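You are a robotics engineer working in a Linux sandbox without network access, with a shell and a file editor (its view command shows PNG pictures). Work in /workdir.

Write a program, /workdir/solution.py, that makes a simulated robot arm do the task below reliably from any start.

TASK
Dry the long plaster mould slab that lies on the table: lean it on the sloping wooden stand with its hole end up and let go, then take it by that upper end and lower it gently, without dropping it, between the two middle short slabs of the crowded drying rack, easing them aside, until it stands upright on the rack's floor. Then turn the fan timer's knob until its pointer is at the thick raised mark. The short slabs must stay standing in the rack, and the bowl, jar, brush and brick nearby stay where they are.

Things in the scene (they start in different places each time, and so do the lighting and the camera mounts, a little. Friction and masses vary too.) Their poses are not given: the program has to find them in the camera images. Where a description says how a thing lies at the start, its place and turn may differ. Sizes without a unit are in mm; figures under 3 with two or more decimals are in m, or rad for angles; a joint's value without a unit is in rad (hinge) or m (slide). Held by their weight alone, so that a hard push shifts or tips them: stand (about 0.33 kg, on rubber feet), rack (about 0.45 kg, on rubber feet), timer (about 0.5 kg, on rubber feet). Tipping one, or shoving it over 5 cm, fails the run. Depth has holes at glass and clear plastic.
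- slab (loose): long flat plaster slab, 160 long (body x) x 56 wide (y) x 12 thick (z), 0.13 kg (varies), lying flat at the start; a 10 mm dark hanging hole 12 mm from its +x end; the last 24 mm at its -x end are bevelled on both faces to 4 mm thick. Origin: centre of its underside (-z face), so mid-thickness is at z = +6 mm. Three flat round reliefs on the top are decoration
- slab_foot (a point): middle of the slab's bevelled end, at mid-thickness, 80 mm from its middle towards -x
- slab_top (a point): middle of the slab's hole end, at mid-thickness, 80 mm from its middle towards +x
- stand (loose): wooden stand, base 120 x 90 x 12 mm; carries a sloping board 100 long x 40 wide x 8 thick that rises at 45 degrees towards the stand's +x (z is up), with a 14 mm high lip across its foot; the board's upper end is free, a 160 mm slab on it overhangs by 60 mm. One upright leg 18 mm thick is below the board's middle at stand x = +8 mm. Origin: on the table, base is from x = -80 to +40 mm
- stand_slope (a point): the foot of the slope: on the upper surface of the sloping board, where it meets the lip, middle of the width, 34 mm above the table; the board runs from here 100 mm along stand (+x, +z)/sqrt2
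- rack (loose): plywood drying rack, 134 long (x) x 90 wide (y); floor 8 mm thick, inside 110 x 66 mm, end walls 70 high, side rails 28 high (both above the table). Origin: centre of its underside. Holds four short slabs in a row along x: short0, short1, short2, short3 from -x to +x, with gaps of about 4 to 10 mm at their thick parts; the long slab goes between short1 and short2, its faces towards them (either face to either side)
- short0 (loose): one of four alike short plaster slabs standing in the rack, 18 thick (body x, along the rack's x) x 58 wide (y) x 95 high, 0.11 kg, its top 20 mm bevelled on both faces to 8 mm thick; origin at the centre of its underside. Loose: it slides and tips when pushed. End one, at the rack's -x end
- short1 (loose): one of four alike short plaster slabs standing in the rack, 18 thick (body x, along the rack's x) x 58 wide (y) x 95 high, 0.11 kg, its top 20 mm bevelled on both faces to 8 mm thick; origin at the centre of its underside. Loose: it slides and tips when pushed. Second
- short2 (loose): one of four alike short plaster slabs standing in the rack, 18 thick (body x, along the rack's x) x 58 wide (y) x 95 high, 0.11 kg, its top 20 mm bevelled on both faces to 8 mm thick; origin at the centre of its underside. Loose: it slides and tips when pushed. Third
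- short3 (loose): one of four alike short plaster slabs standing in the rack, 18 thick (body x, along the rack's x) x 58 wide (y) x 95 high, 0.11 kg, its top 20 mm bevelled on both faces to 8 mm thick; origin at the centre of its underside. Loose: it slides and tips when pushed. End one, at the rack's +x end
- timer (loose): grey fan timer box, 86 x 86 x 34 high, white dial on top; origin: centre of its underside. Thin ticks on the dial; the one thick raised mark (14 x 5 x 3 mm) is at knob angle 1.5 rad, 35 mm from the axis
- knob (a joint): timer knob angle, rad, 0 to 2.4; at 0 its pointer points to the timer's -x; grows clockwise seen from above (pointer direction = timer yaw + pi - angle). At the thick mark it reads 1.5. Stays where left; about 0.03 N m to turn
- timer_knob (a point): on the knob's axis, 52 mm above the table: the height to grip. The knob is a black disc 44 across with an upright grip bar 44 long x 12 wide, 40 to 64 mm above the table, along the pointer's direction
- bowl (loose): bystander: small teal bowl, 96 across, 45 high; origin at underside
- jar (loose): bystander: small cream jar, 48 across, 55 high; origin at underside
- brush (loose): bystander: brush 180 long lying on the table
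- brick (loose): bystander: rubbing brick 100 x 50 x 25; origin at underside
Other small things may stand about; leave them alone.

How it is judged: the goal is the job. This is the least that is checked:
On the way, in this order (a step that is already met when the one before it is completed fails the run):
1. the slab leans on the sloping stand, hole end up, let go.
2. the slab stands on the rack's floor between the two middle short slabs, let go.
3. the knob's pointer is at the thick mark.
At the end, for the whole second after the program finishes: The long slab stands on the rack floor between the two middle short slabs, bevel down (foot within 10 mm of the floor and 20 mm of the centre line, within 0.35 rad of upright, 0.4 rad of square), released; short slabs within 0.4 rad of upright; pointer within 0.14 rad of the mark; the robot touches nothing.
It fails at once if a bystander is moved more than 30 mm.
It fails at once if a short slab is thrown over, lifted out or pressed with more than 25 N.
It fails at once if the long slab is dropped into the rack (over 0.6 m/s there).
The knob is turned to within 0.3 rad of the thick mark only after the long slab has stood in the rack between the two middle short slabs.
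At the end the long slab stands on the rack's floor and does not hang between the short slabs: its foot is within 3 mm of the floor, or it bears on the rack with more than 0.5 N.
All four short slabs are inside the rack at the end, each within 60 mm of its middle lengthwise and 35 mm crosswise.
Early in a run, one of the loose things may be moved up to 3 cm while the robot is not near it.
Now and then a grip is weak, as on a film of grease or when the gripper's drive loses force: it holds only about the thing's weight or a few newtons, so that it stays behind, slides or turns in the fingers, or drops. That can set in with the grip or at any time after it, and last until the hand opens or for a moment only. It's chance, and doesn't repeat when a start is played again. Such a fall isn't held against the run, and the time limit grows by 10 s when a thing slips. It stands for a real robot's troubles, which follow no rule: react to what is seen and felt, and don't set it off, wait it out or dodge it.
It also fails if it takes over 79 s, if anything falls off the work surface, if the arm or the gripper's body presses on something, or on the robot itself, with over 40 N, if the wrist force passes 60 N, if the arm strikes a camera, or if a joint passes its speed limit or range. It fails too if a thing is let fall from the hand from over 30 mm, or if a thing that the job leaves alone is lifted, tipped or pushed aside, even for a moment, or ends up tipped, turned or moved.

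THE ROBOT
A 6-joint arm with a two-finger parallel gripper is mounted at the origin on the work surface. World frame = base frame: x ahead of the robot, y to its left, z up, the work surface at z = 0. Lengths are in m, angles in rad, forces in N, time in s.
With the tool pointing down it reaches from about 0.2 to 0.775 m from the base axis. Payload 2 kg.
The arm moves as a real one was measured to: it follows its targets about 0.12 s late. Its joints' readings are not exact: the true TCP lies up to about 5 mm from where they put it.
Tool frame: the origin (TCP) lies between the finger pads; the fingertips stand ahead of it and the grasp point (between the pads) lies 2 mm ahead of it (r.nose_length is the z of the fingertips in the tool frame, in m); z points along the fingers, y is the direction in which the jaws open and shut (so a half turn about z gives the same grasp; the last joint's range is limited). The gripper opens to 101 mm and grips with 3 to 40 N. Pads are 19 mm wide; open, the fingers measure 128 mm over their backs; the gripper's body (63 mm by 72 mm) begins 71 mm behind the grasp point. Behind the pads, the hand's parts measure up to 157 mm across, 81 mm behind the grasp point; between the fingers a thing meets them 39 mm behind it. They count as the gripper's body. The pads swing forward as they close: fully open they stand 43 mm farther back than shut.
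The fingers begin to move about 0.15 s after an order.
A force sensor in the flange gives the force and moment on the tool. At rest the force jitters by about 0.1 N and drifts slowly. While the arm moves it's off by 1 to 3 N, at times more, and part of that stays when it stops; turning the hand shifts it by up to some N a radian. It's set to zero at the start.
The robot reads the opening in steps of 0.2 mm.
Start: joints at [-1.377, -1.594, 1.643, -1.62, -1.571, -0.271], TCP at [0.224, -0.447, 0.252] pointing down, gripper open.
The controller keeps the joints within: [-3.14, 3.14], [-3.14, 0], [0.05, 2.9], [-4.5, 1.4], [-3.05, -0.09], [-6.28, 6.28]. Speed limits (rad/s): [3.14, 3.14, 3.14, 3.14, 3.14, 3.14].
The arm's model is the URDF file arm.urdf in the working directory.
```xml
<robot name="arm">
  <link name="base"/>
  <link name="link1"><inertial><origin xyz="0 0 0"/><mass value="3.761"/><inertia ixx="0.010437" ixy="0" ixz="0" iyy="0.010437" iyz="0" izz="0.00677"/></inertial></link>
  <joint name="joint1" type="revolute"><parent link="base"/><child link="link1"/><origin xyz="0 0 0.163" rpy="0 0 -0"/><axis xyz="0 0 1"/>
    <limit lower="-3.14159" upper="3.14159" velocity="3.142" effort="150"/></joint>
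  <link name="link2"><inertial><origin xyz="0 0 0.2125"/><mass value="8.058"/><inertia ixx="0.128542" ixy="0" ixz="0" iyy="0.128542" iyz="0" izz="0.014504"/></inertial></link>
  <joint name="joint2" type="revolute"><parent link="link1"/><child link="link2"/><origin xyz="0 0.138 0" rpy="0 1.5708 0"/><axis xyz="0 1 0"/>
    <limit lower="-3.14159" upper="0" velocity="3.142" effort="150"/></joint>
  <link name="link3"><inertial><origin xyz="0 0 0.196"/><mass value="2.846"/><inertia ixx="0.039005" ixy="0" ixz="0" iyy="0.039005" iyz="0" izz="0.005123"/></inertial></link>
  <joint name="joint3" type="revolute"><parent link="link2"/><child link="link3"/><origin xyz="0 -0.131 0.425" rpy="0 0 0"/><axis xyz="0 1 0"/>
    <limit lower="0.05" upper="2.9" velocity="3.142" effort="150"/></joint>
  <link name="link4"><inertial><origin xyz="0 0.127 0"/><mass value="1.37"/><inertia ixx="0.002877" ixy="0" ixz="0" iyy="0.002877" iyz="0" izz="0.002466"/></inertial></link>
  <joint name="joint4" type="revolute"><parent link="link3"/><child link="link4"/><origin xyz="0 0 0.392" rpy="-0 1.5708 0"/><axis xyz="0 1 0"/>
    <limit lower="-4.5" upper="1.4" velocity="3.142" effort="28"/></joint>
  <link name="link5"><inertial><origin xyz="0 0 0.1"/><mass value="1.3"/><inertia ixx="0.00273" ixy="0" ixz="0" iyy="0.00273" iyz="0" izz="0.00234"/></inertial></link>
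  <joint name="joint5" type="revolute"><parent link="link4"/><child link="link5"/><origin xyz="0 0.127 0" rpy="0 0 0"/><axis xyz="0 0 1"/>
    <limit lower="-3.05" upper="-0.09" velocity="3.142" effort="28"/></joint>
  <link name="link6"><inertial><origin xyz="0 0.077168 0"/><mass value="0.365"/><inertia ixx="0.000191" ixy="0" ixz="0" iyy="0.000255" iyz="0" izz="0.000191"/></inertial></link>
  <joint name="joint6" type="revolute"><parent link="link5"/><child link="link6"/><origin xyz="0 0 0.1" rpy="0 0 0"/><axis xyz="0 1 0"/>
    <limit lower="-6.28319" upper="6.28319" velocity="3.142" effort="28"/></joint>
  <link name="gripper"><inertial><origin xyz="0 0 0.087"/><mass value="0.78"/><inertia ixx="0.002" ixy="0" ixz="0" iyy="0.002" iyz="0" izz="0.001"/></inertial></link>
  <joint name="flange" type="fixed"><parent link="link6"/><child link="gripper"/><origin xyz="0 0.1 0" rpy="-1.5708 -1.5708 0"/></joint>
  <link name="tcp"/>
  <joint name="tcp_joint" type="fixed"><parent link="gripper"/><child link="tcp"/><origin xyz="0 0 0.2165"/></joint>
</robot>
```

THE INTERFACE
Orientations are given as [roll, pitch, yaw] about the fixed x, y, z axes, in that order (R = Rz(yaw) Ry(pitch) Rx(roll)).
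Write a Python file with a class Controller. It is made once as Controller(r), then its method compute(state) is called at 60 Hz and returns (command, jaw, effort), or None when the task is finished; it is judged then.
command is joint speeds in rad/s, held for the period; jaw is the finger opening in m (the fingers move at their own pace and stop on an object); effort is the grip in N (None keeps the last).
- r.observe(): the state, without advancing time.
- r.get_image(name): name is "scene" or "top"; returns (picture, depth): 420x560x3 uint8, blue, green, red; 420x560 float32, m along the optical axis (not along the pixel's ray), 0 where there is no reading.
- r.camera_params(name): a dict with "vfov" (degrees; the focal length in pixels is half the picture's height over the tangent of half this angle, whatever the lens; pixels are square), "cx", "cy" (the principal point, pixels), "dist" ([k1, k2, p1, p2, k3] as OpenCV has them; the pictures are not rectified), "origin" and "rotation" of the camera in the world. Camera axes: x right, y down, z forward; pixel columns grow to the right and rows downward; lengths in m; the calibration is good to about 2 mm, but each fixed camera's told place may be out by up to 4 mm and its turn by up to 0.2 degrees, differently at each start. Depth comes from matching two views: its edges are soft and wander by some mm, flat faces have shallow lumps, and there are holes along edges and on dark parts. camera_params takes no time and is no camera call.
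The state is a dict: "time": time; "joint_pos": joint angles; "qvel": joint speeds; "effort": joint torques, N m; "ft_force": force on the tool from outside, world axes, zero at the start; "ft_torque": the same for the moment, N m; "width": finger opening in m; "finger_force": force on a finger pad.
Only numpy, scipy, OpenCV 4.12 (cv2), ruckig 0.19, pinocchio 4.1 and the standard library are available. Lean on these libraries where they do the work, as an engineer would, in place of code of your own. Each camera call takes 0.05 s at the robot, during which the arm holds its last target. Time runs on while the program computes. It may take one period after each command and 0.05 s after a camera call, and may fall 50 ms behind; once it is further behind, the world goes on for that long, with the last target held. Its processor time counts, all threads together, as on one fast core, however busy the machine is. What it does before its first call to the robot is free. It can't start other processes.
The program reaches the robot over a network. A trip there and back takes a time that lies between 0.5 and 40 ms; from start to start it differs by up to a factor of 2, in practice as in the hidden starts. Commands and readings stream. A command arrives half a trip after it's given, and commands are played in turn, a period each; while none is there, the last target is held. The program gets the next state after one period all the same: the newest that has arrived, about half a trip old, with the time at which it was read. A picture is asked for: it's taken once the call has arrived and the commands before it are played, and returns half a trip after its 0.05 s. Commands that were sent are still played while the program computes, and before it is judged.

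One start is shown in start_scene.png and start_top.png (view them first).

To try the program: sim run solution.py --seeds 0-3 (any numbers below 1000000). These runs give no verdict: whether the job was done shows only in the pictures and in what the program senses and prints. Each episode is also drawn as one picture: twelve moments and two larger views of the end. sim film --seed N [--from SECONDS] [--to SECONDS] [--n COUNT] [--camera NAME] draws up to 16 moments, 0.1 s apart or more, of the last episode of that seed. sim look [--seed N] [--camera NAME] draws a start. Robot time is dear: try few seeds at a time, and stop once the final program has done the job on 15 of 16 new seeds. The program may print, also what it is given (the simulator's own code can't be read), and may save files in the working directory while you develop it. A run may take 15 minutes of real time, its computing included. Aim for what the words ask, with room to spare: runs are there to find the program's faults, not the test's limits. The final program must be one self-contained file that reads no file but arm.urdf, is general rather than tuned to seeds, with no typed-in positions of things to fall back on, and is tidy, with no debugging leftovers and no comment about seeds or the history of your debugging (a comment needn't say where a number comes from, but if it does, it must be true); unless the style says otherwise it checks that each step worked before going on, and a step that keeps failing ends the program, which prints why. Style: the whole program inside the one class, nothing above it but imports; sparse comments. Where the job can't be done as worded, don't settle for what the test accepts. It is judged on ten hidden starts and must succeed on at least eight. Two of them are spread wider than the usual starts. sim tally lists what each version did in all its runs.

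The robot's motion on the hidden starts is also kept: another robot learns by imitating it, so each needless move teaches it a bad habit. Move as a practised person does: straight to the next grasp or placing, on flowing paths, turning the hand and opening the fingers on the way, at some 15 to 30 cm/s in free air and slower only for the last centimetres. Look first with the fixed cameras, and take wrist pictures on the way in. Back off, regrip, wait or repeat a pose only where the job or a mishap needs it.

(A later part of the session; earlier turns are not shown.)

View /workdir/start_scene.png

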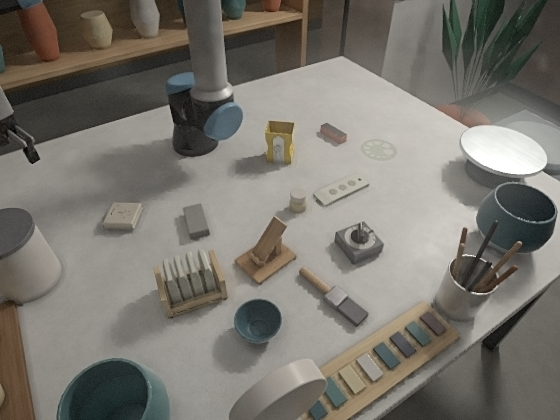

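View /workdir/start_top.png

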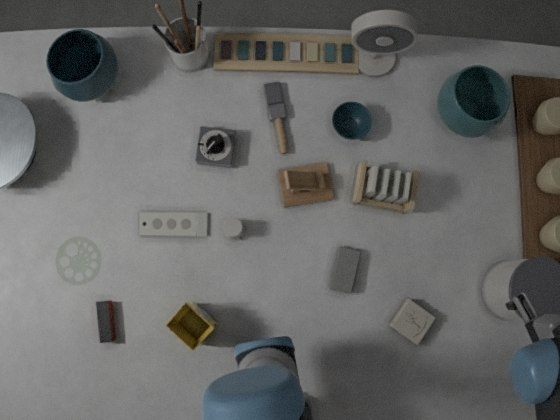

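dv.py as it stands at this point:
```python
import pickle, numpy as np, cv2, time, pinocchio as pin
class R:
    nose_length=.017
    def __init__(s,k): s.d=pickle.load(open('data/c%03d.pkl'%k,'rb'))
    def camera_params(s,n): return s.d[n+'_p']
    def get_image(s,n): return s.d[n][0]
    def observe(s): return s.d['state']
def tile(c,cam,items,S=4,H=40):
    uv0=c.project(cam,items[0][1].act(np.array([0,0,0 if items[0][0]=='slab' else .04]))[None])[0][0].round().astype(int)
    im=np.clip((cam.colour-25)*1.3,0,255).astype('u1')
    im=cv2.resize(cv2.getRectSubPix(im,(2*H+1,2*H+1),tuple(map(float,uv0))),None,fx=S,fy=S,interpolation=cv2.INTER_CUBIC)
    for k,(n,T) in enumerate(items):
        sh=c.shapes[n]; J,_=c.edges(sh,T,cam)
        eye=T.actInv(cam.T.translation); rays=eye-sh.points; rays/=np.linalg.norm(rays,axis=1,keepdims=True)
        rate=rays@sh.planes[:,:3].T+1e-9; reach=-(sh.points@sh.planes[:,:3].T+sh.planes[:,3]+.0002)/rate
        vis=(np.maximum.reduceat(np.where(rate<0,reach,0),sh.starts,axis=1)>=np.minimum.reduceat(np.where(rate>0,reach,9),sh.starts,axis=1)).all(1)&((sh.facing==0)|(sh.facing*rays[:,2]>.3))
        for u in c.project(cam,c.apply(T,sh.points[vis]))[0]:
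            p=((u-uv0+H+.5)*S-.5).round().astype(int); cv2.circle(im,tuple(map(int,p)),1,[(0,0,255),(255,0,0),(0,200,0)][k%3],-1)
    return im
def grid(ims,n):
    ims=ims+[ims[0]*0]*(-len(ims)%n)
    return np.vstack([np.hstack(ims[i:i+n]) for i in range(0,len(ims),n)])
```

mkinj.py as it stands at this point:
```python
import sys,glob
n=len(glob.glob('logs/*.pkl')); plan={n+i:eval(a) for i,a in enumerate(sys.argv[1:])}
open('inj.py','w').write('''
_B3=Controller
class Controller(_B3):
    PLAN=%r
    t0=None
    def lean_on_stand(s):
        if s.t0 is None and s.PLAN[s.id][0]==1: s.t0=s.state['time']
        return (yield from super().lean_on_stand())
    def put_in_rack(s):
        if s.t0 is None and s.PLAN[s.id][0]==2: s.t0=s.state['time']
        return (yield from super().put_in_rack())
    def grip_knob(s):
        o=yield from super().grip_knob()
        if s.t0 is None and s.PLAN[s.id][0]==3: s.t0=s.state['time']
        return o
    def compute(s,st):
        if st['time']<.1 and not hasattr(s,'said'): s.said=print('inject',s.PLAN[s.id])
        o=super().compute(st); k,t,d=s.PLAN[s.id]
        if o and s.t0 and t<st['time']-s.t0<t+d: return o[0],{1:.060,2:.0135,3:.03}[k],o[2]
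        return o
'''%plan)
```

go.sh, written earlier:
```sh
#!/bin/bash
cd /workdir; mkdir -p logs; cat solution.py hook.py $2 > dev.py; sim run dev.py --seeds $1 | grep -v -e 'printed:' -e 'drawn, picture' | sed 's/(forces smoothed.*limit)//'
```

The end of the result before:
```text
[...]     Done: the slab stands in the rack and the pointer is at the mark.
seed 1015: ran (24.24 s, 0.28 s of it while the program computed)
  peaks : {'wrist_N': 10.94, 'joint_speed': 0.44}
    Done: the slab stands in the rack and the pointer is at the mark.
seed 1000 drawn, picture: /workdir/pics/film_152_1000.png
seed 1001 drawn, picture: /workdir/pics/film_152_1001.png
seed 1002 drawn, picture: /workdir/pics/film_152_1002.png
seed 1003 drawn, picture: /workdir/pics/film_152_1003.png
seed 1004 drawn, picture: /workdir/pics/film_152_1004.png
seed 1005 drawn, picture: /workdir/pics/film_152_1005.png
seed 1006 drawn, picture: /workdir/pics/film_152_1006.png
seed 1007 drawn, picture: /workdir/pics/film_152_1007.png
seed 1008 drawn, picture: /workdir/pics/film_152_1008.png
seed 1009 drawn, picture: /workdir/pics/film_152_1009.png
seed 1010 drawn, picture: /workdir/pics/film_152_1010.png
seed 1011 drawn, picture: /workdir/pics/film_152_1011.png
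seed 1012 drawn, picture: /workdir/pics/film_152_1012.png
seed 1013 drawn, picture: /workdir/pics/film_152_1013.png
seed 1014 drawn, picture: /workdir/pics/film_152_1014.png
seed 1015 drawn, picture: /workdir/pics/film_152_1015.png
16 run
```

```bash
cd /workdir; python - <<'E'
import cv2,numpy as np
from dv import grid
A=[];B=[]
for s in range(1000,1016):
    im=cv2.imread(f'pics/film_152_{s}.png'); e=im[675:,600:]
    c=cv2.resize(e[170:370,100:490],None,fx=1.5,fy=1.5,interpolation=2); cv2.putText(c,str(s),(3,18),0,.6,(0,0,255),2); A.append(c)
    a=cv2.cvtColor(im[:225,:300],6); b=cv2.cvtColor(im[450:675,900:],6)
    B.append(cv2.resize(np.dstack([b,b,a])[50:200,40:260],None,fx=2,fy=2,interpolation=2))
cv2.imwrite('a.png',grid(A,3)); cv2.imwrite('b.png',grid(B,4))
E
sim film --seed 1005 --from 4 --to 17.5 --n 16 --camera scene
```

View /workdir/a.png

View /workdir/b.png

```text
picture: /workdir/pics/part_1_1005.png
```

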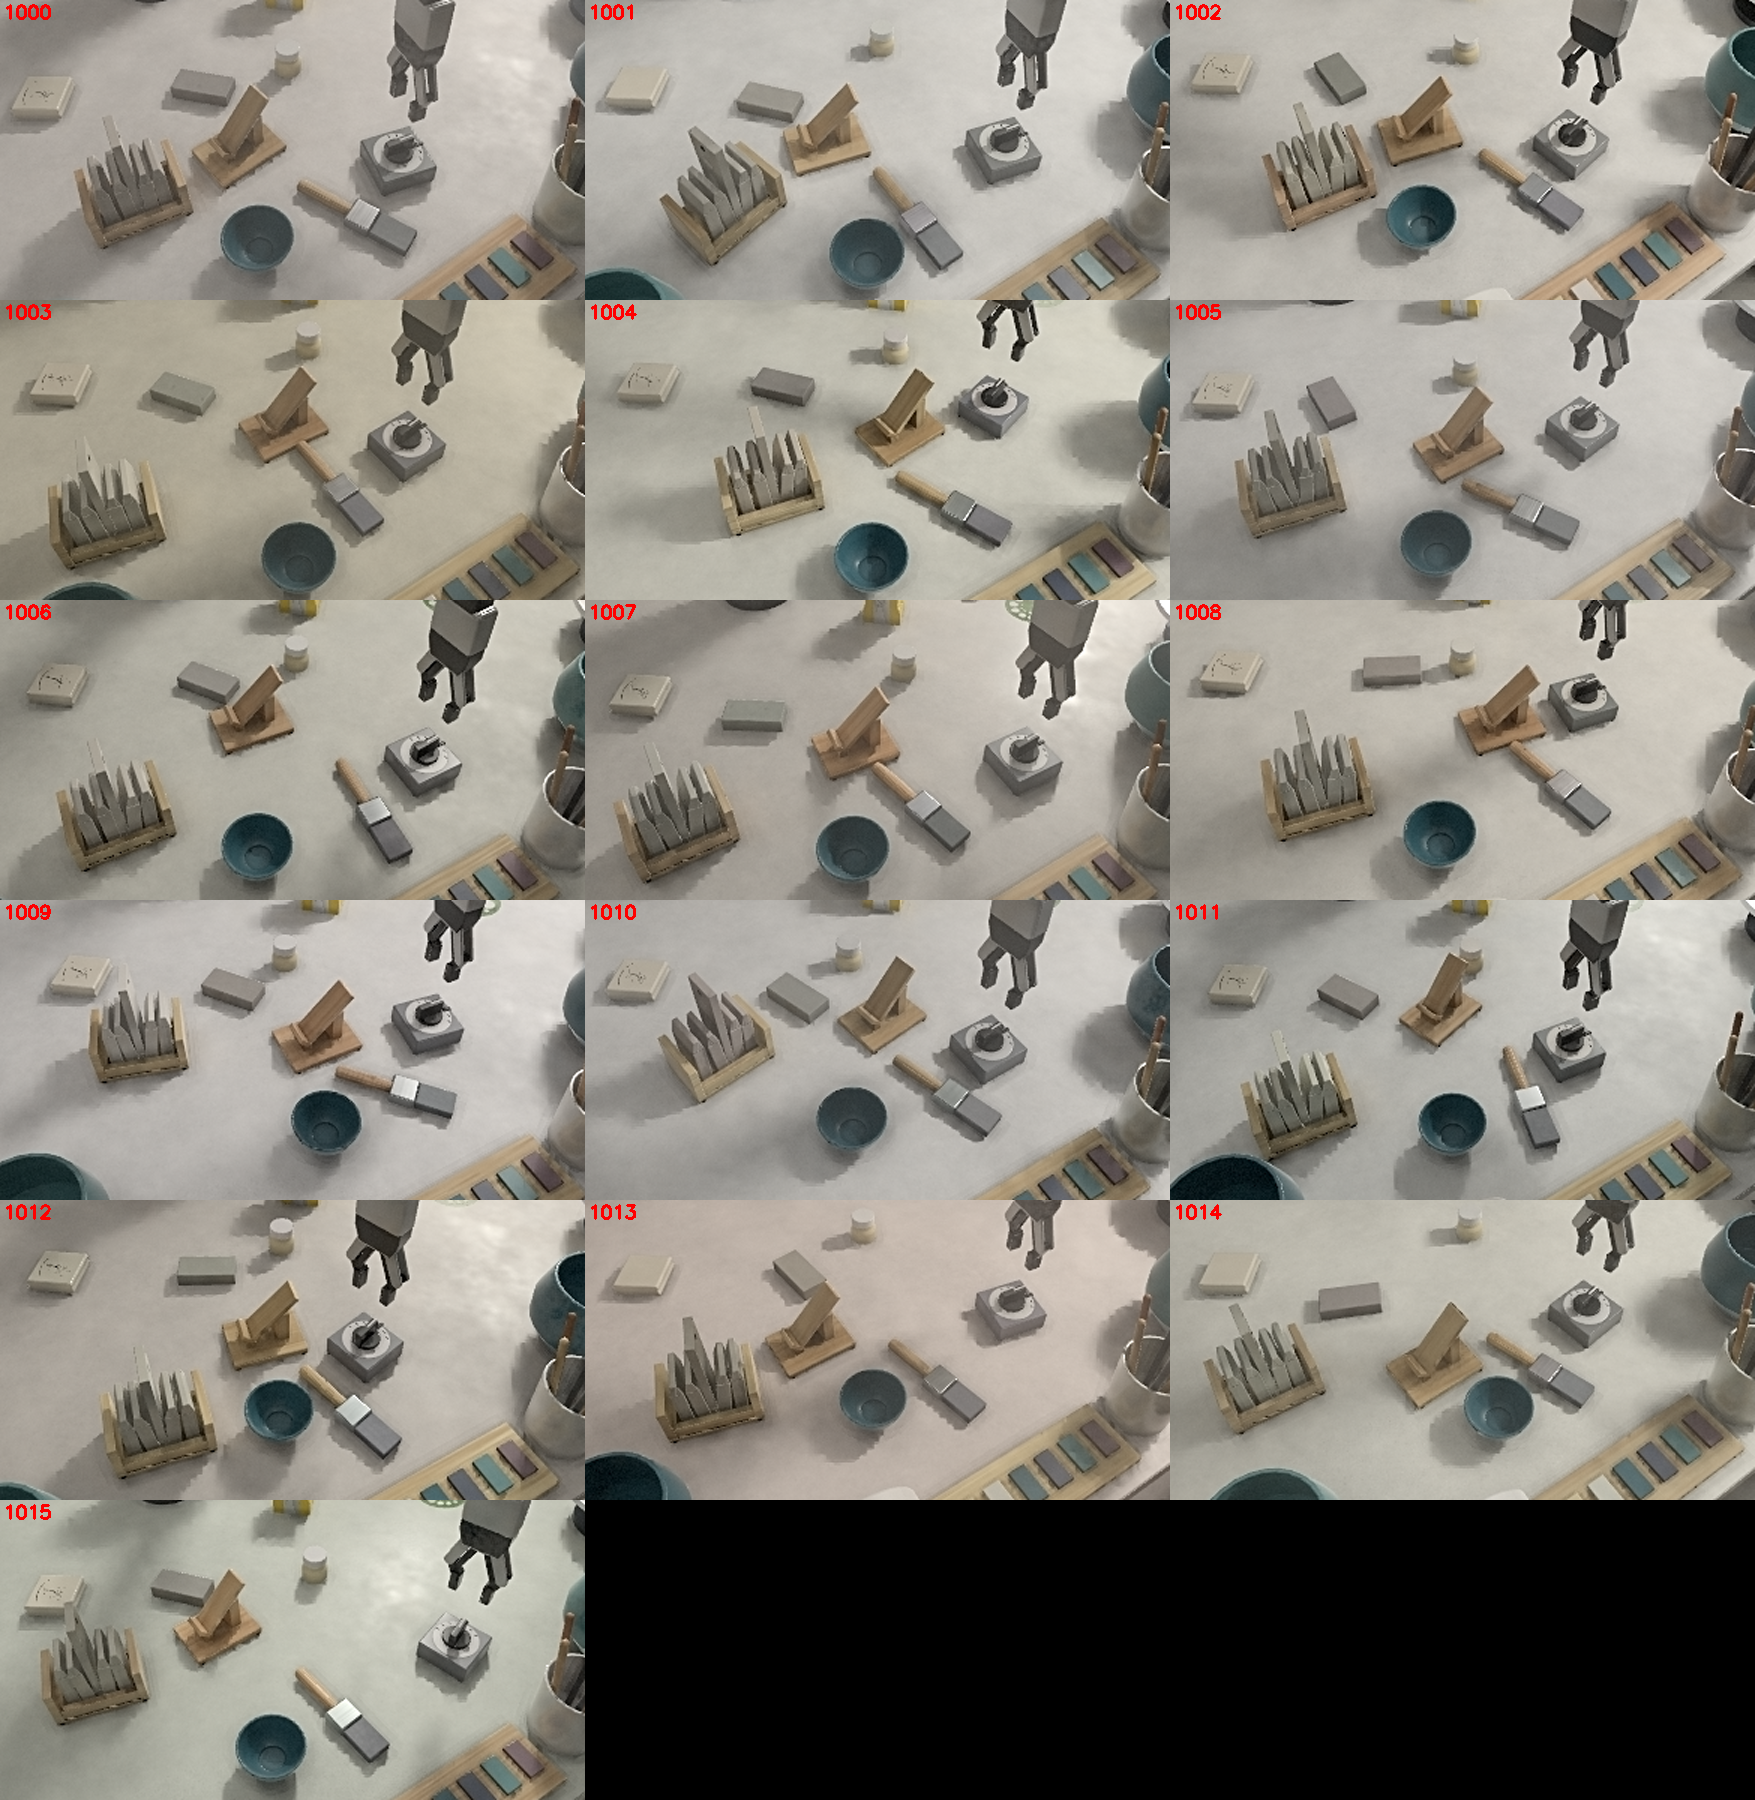

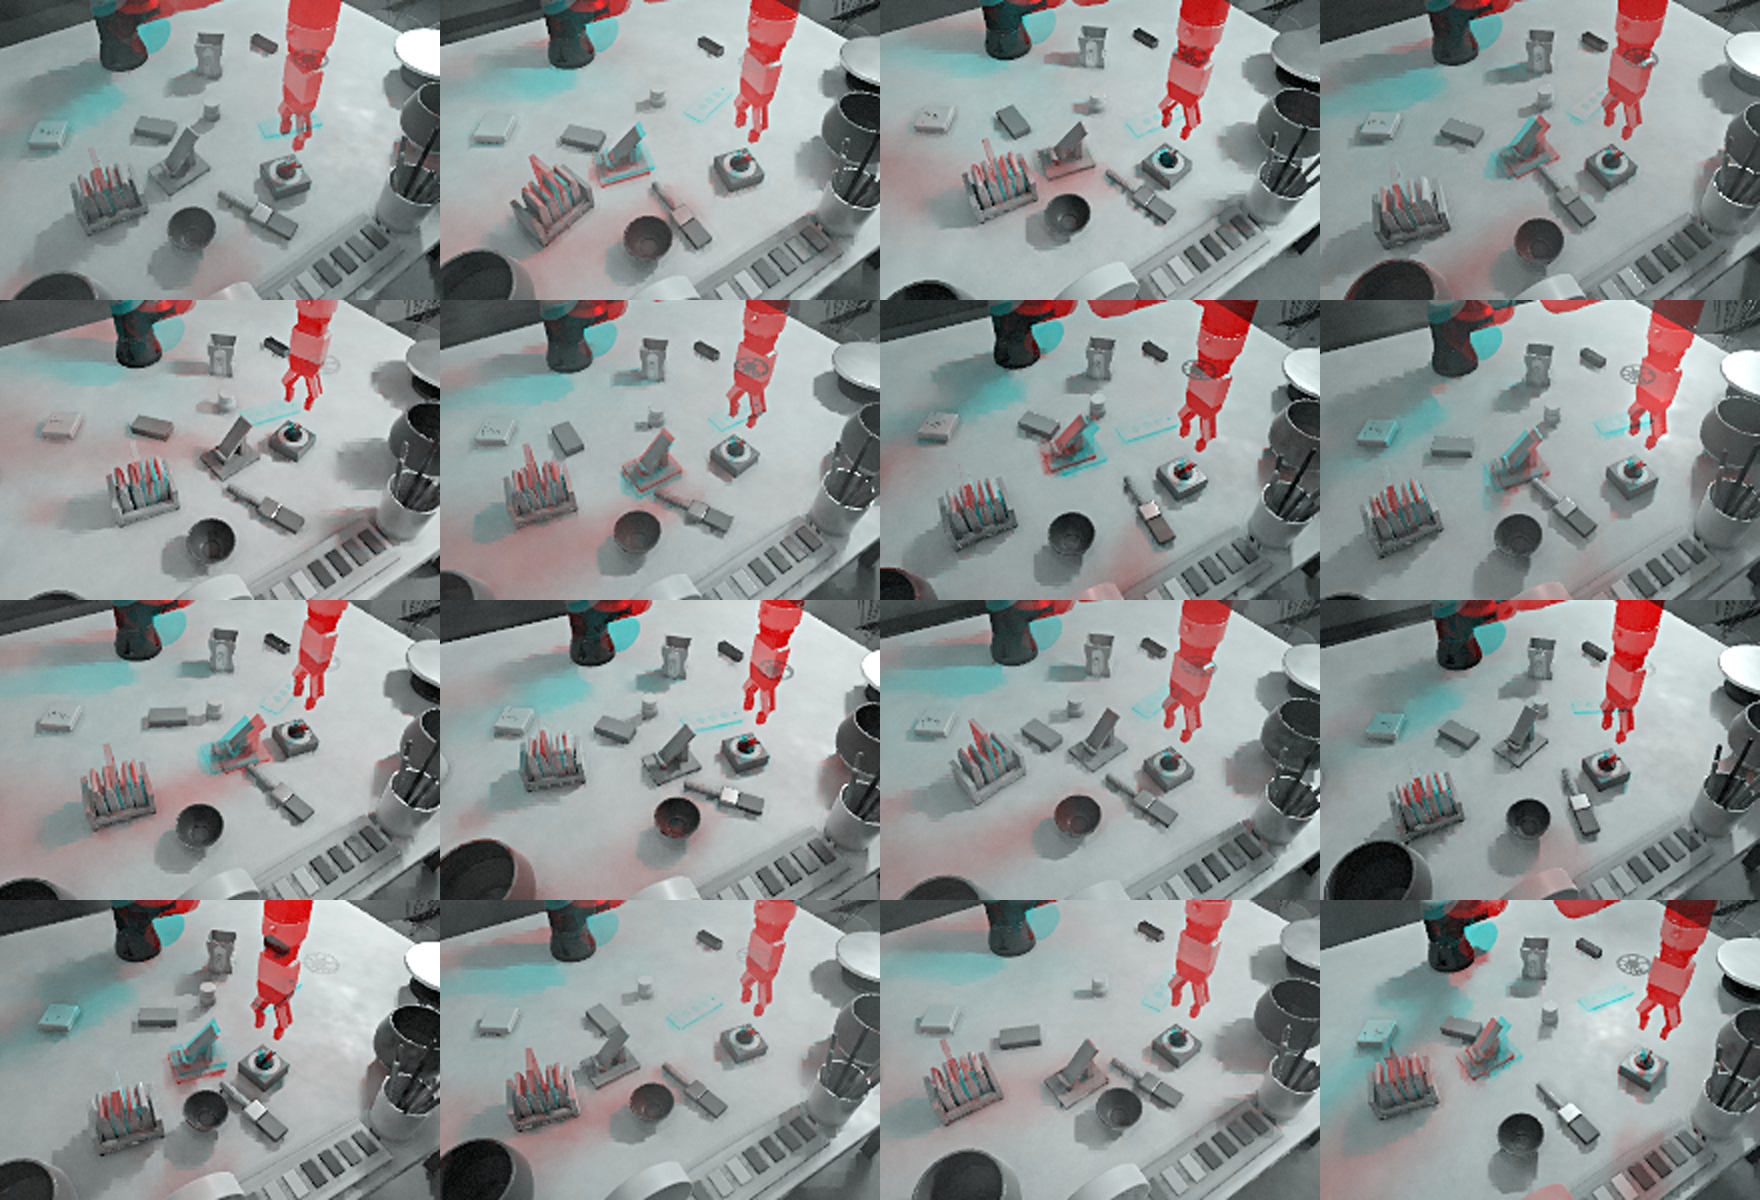

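```bash
cd /workdir; python mkinj.py 3,0.0,1.6 2,0.0,0.9 2,1.0,.3; ./go.sh 60-62 inj.py
```

View /workdir/pics/part_1_1005.png

```text
seed 60: ran (39.47 s, 0.98 s of it while the program computed)
  peaks : {'wrist_N': 10.36, 'joint_speed': 0.72}
    log 39
    inject (2, 1.0, 0.3)
     4.40 refresh stand [ 2.8 16.3] -0.004 fit 0.52/0.52
     6.52 refresh stand [-0.1  0.5] 0.000 fit 0.44/0.52
     6.52 grip 0.69 [-1.3 -0.7 -0.1] [-0.001 -0.007 -0.004] bias [0.7 0.2 0. ]
    The slab is not where it should be; looking for it.
    13.49 search False [519.  26.  95.] [ 0.71 -0.    0.71] 0.66
    15.28 search True [ 648. -216.    6.] [ 0.  0. -1.] 0.74
    21.52 grip 0.74 [-0.5  0.  -0.3] [-0.     0.018 -0.001] bias [ 0.7  0.2 -0.1]
    25.91 gap [0.001 0.   ]
    28.47 grip 0.60 [-1.3  0.   2.1] [-0.001 -0.     0.   ] bias [1.3 2.  0.2]
    31.33 lower floor 7.6
    35.27 stands True [  0.4  -0.3 168.7] 0.58
    37.99 refresh timer [-0.9 -1.6] -0.007 fit 0.65/0.66
    37.99 knob 1.48 felt 1.49
    Done: the slab stands in the rack and the pointer is at the mark.
seed 61: ran (26.07 s, 0.42 s of it while the program computed)
  peaks : {'wrist_N': 9.67, 'joint_speed': 0.45}
    log 38
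    inject (2, 0.0, 0.9)
     4.68 refresh stand [-16.7   8.3] 0.001 fit 0.54/0.56
     7.00 grip 0.65 [-1.2 -1.4  0.5] [-0.001 -0.011 -0.006] bias [1.4 0.2 0. ]
    13.54 SHOW
    14.55 grip 0.59 [-11.1  -1.2  -2.8] [-0.003 -0.007  0.01 ] bias [1.3 2.  0.9]
    18.43 lower floor 8.1
    21.91 stands True [  0.5   1.3 168.9] 0.63
    24.60 refresh timer [-0.4 -1. ] -0.001 fit 0.72/0.72
    24.60 knob 1.48 felt 1.50
    Done: the slab stands in the rack and the pointer is at the mark.
seed 62: ran (31.17 s, 0.24 s of it while the program computed)
  peaks : {'wrist_N': 6.25, 'joint_speed': 0.5}
    log 37
    inject (3, 0.0, 1.6)
     3.33 refresh slab [-22.3   3.2] 0.007 fit 0.56/0.69
     6.54 grip 0.73 [-0.9  1.9 -0.8] [-0.002 -0.013 -0.006] bias [-1.8 -0.5  0. ]
    13.36 grip 0.70 [-2.  -0.  -1.6] [-0.001 -0.001 -0.   ] bias [-1.5  1.5 -0.6]
    16.79 lower slipped 2.3
    20.68 stands True [  1.3  -0.4 167.5] 0.65
    22.75 refresh timer [-1.1 -1.2] 0.000 fit 0.66/0.68
    22.75 knob None felt 1.50
    24.85 knob 0.86 felt 1.50
    29.70 refresh timer [-1.4 -0.9] -0.003 fit 0.66/0.68
    29.70 knob 1.52 felt 1.50
    Done: the slab stands in the rack and the pointer is at the mark.
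3 run
```

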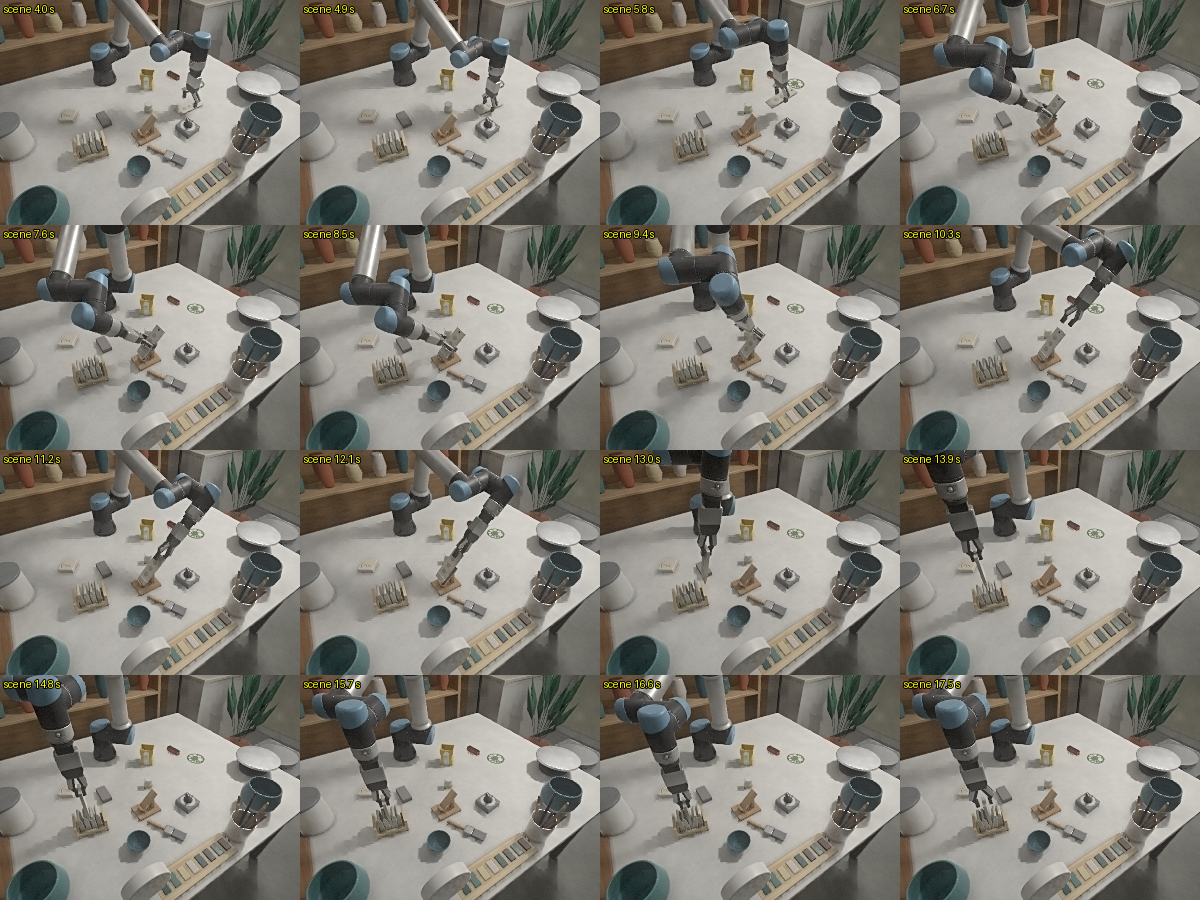

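```bash
cd /workdir; sim tally solution.py | tail -15; mkdir -p /tmp/dev; mv logs data a.png b.png c.png m_*.png go.sh __pycache__ $(ls *.py | grep -v '^solution.py$') /tmp/dev/; ls; grep -n -e '#' -e 'print(' solution.py
```

```text
versions 1-3: 85 runs
version 4, probe.py: 1 runs, on seeds 0; peak wrist force 12 N, highest fall 0 mm, largest shift of a thing to be left alone 6 mm
version 5, dev.py: 1 runs, on seeds 0; peak wrist force 65 N, highest fall 0 mm, largest shift of a thing to be left alone 0 mm
version 6, dev.py: 4 runs, on seeds 0-3; peak wrist force 8 N, highest fall 0 mm, largest shift of a thing to be left alone 0 mm
version 7, dev.py: 4 runs, on seeds 4-7; peak wrist force 10 N, highest fall 0 mm, largest shift of a thing to be left alone 0 mm
version 8, dev.py: 12 runs, on seeds 8-19; peak wrist force 21 N, highest fall 13 mm, largest shift of a thing to be left alone 0 mm
version 9, dev.py: 12 runs, on seeds 13,15,20-29; peak wrist force 30 N, highest fall 0 mm, largest shift of a thing to be left alone 0 mm
version 10, dev.py: 4 runs, on seeds 13,28,30-31; peak wrist force 10 N, highest fall 0 mm, largest shift of a thing to be left alone 0 mm
version 11, dev.py: 8 runs, on seeds 40-47; peak wrist force 11 N, highest fall 71 mm, largest shift of a thing to be left alone 0 mm
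version 12, dev.py: 4 runs, on seeds 50-53; peak wrist force 12 N, highest fall 69 mm, largest shift of a thing to be left alone 0 mm
version 13, dev.py: 1 runs, on seeds 50; peak wrist force 15 N, highest fall 36 mm, largest shift of a thing to be left alone 0 mm
version 14, solution.py as it stands: 16 runs, on seeds 1000-1015; peak wrist force 12 N, highest fall 0 mm, largest shift of a thing to be left alone 0 mm
version 15, dev.py: 3 runs, on seeds 60-62; peak wrist force 10 N, highest fall 63 mm, largest shift of a thing to be left alone 0 mm
arm.urdf
pics
solution.py
start_scene.png
start_top.png
42:        self.bias = np.zeros(3)  # a point as the cameras have it, less the same point as the arm has it
43:        self.things, self.fits = {}, {}  # poses; the slab's is about its middle, at mid-thickness
56:            print("Stopped:", reason)
60:    # ---- the job ----
70:                    print("Done: the slab stands in the rack and the pointer is at the mark.")
78:                print("The slab is not where it should be; looking for it.")
368:    # ---- the hand ----
471:    # ---- motion: overlapping legs that add up to the goal pose ----
576:    # ---- finding things ----
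600:        under_slab = self.footprint("slab", self.things["slab"]) & (height < 0.02)
635:            moved = self.height_at(self.terrain, source) * self.footprint(name, T)
636:            self.terrain = np.maximum(self.terrain * ~self.footprint(name, old), moved)
639:    def footprint(self, name, T):
742:    # ---- shapes (built in mm, used in m) ----
837:    # ---- cameras ----
902:    # ---- fitting shapes to the pictures ----
mv: cannot stat '__pycache__': No such file or directory
```

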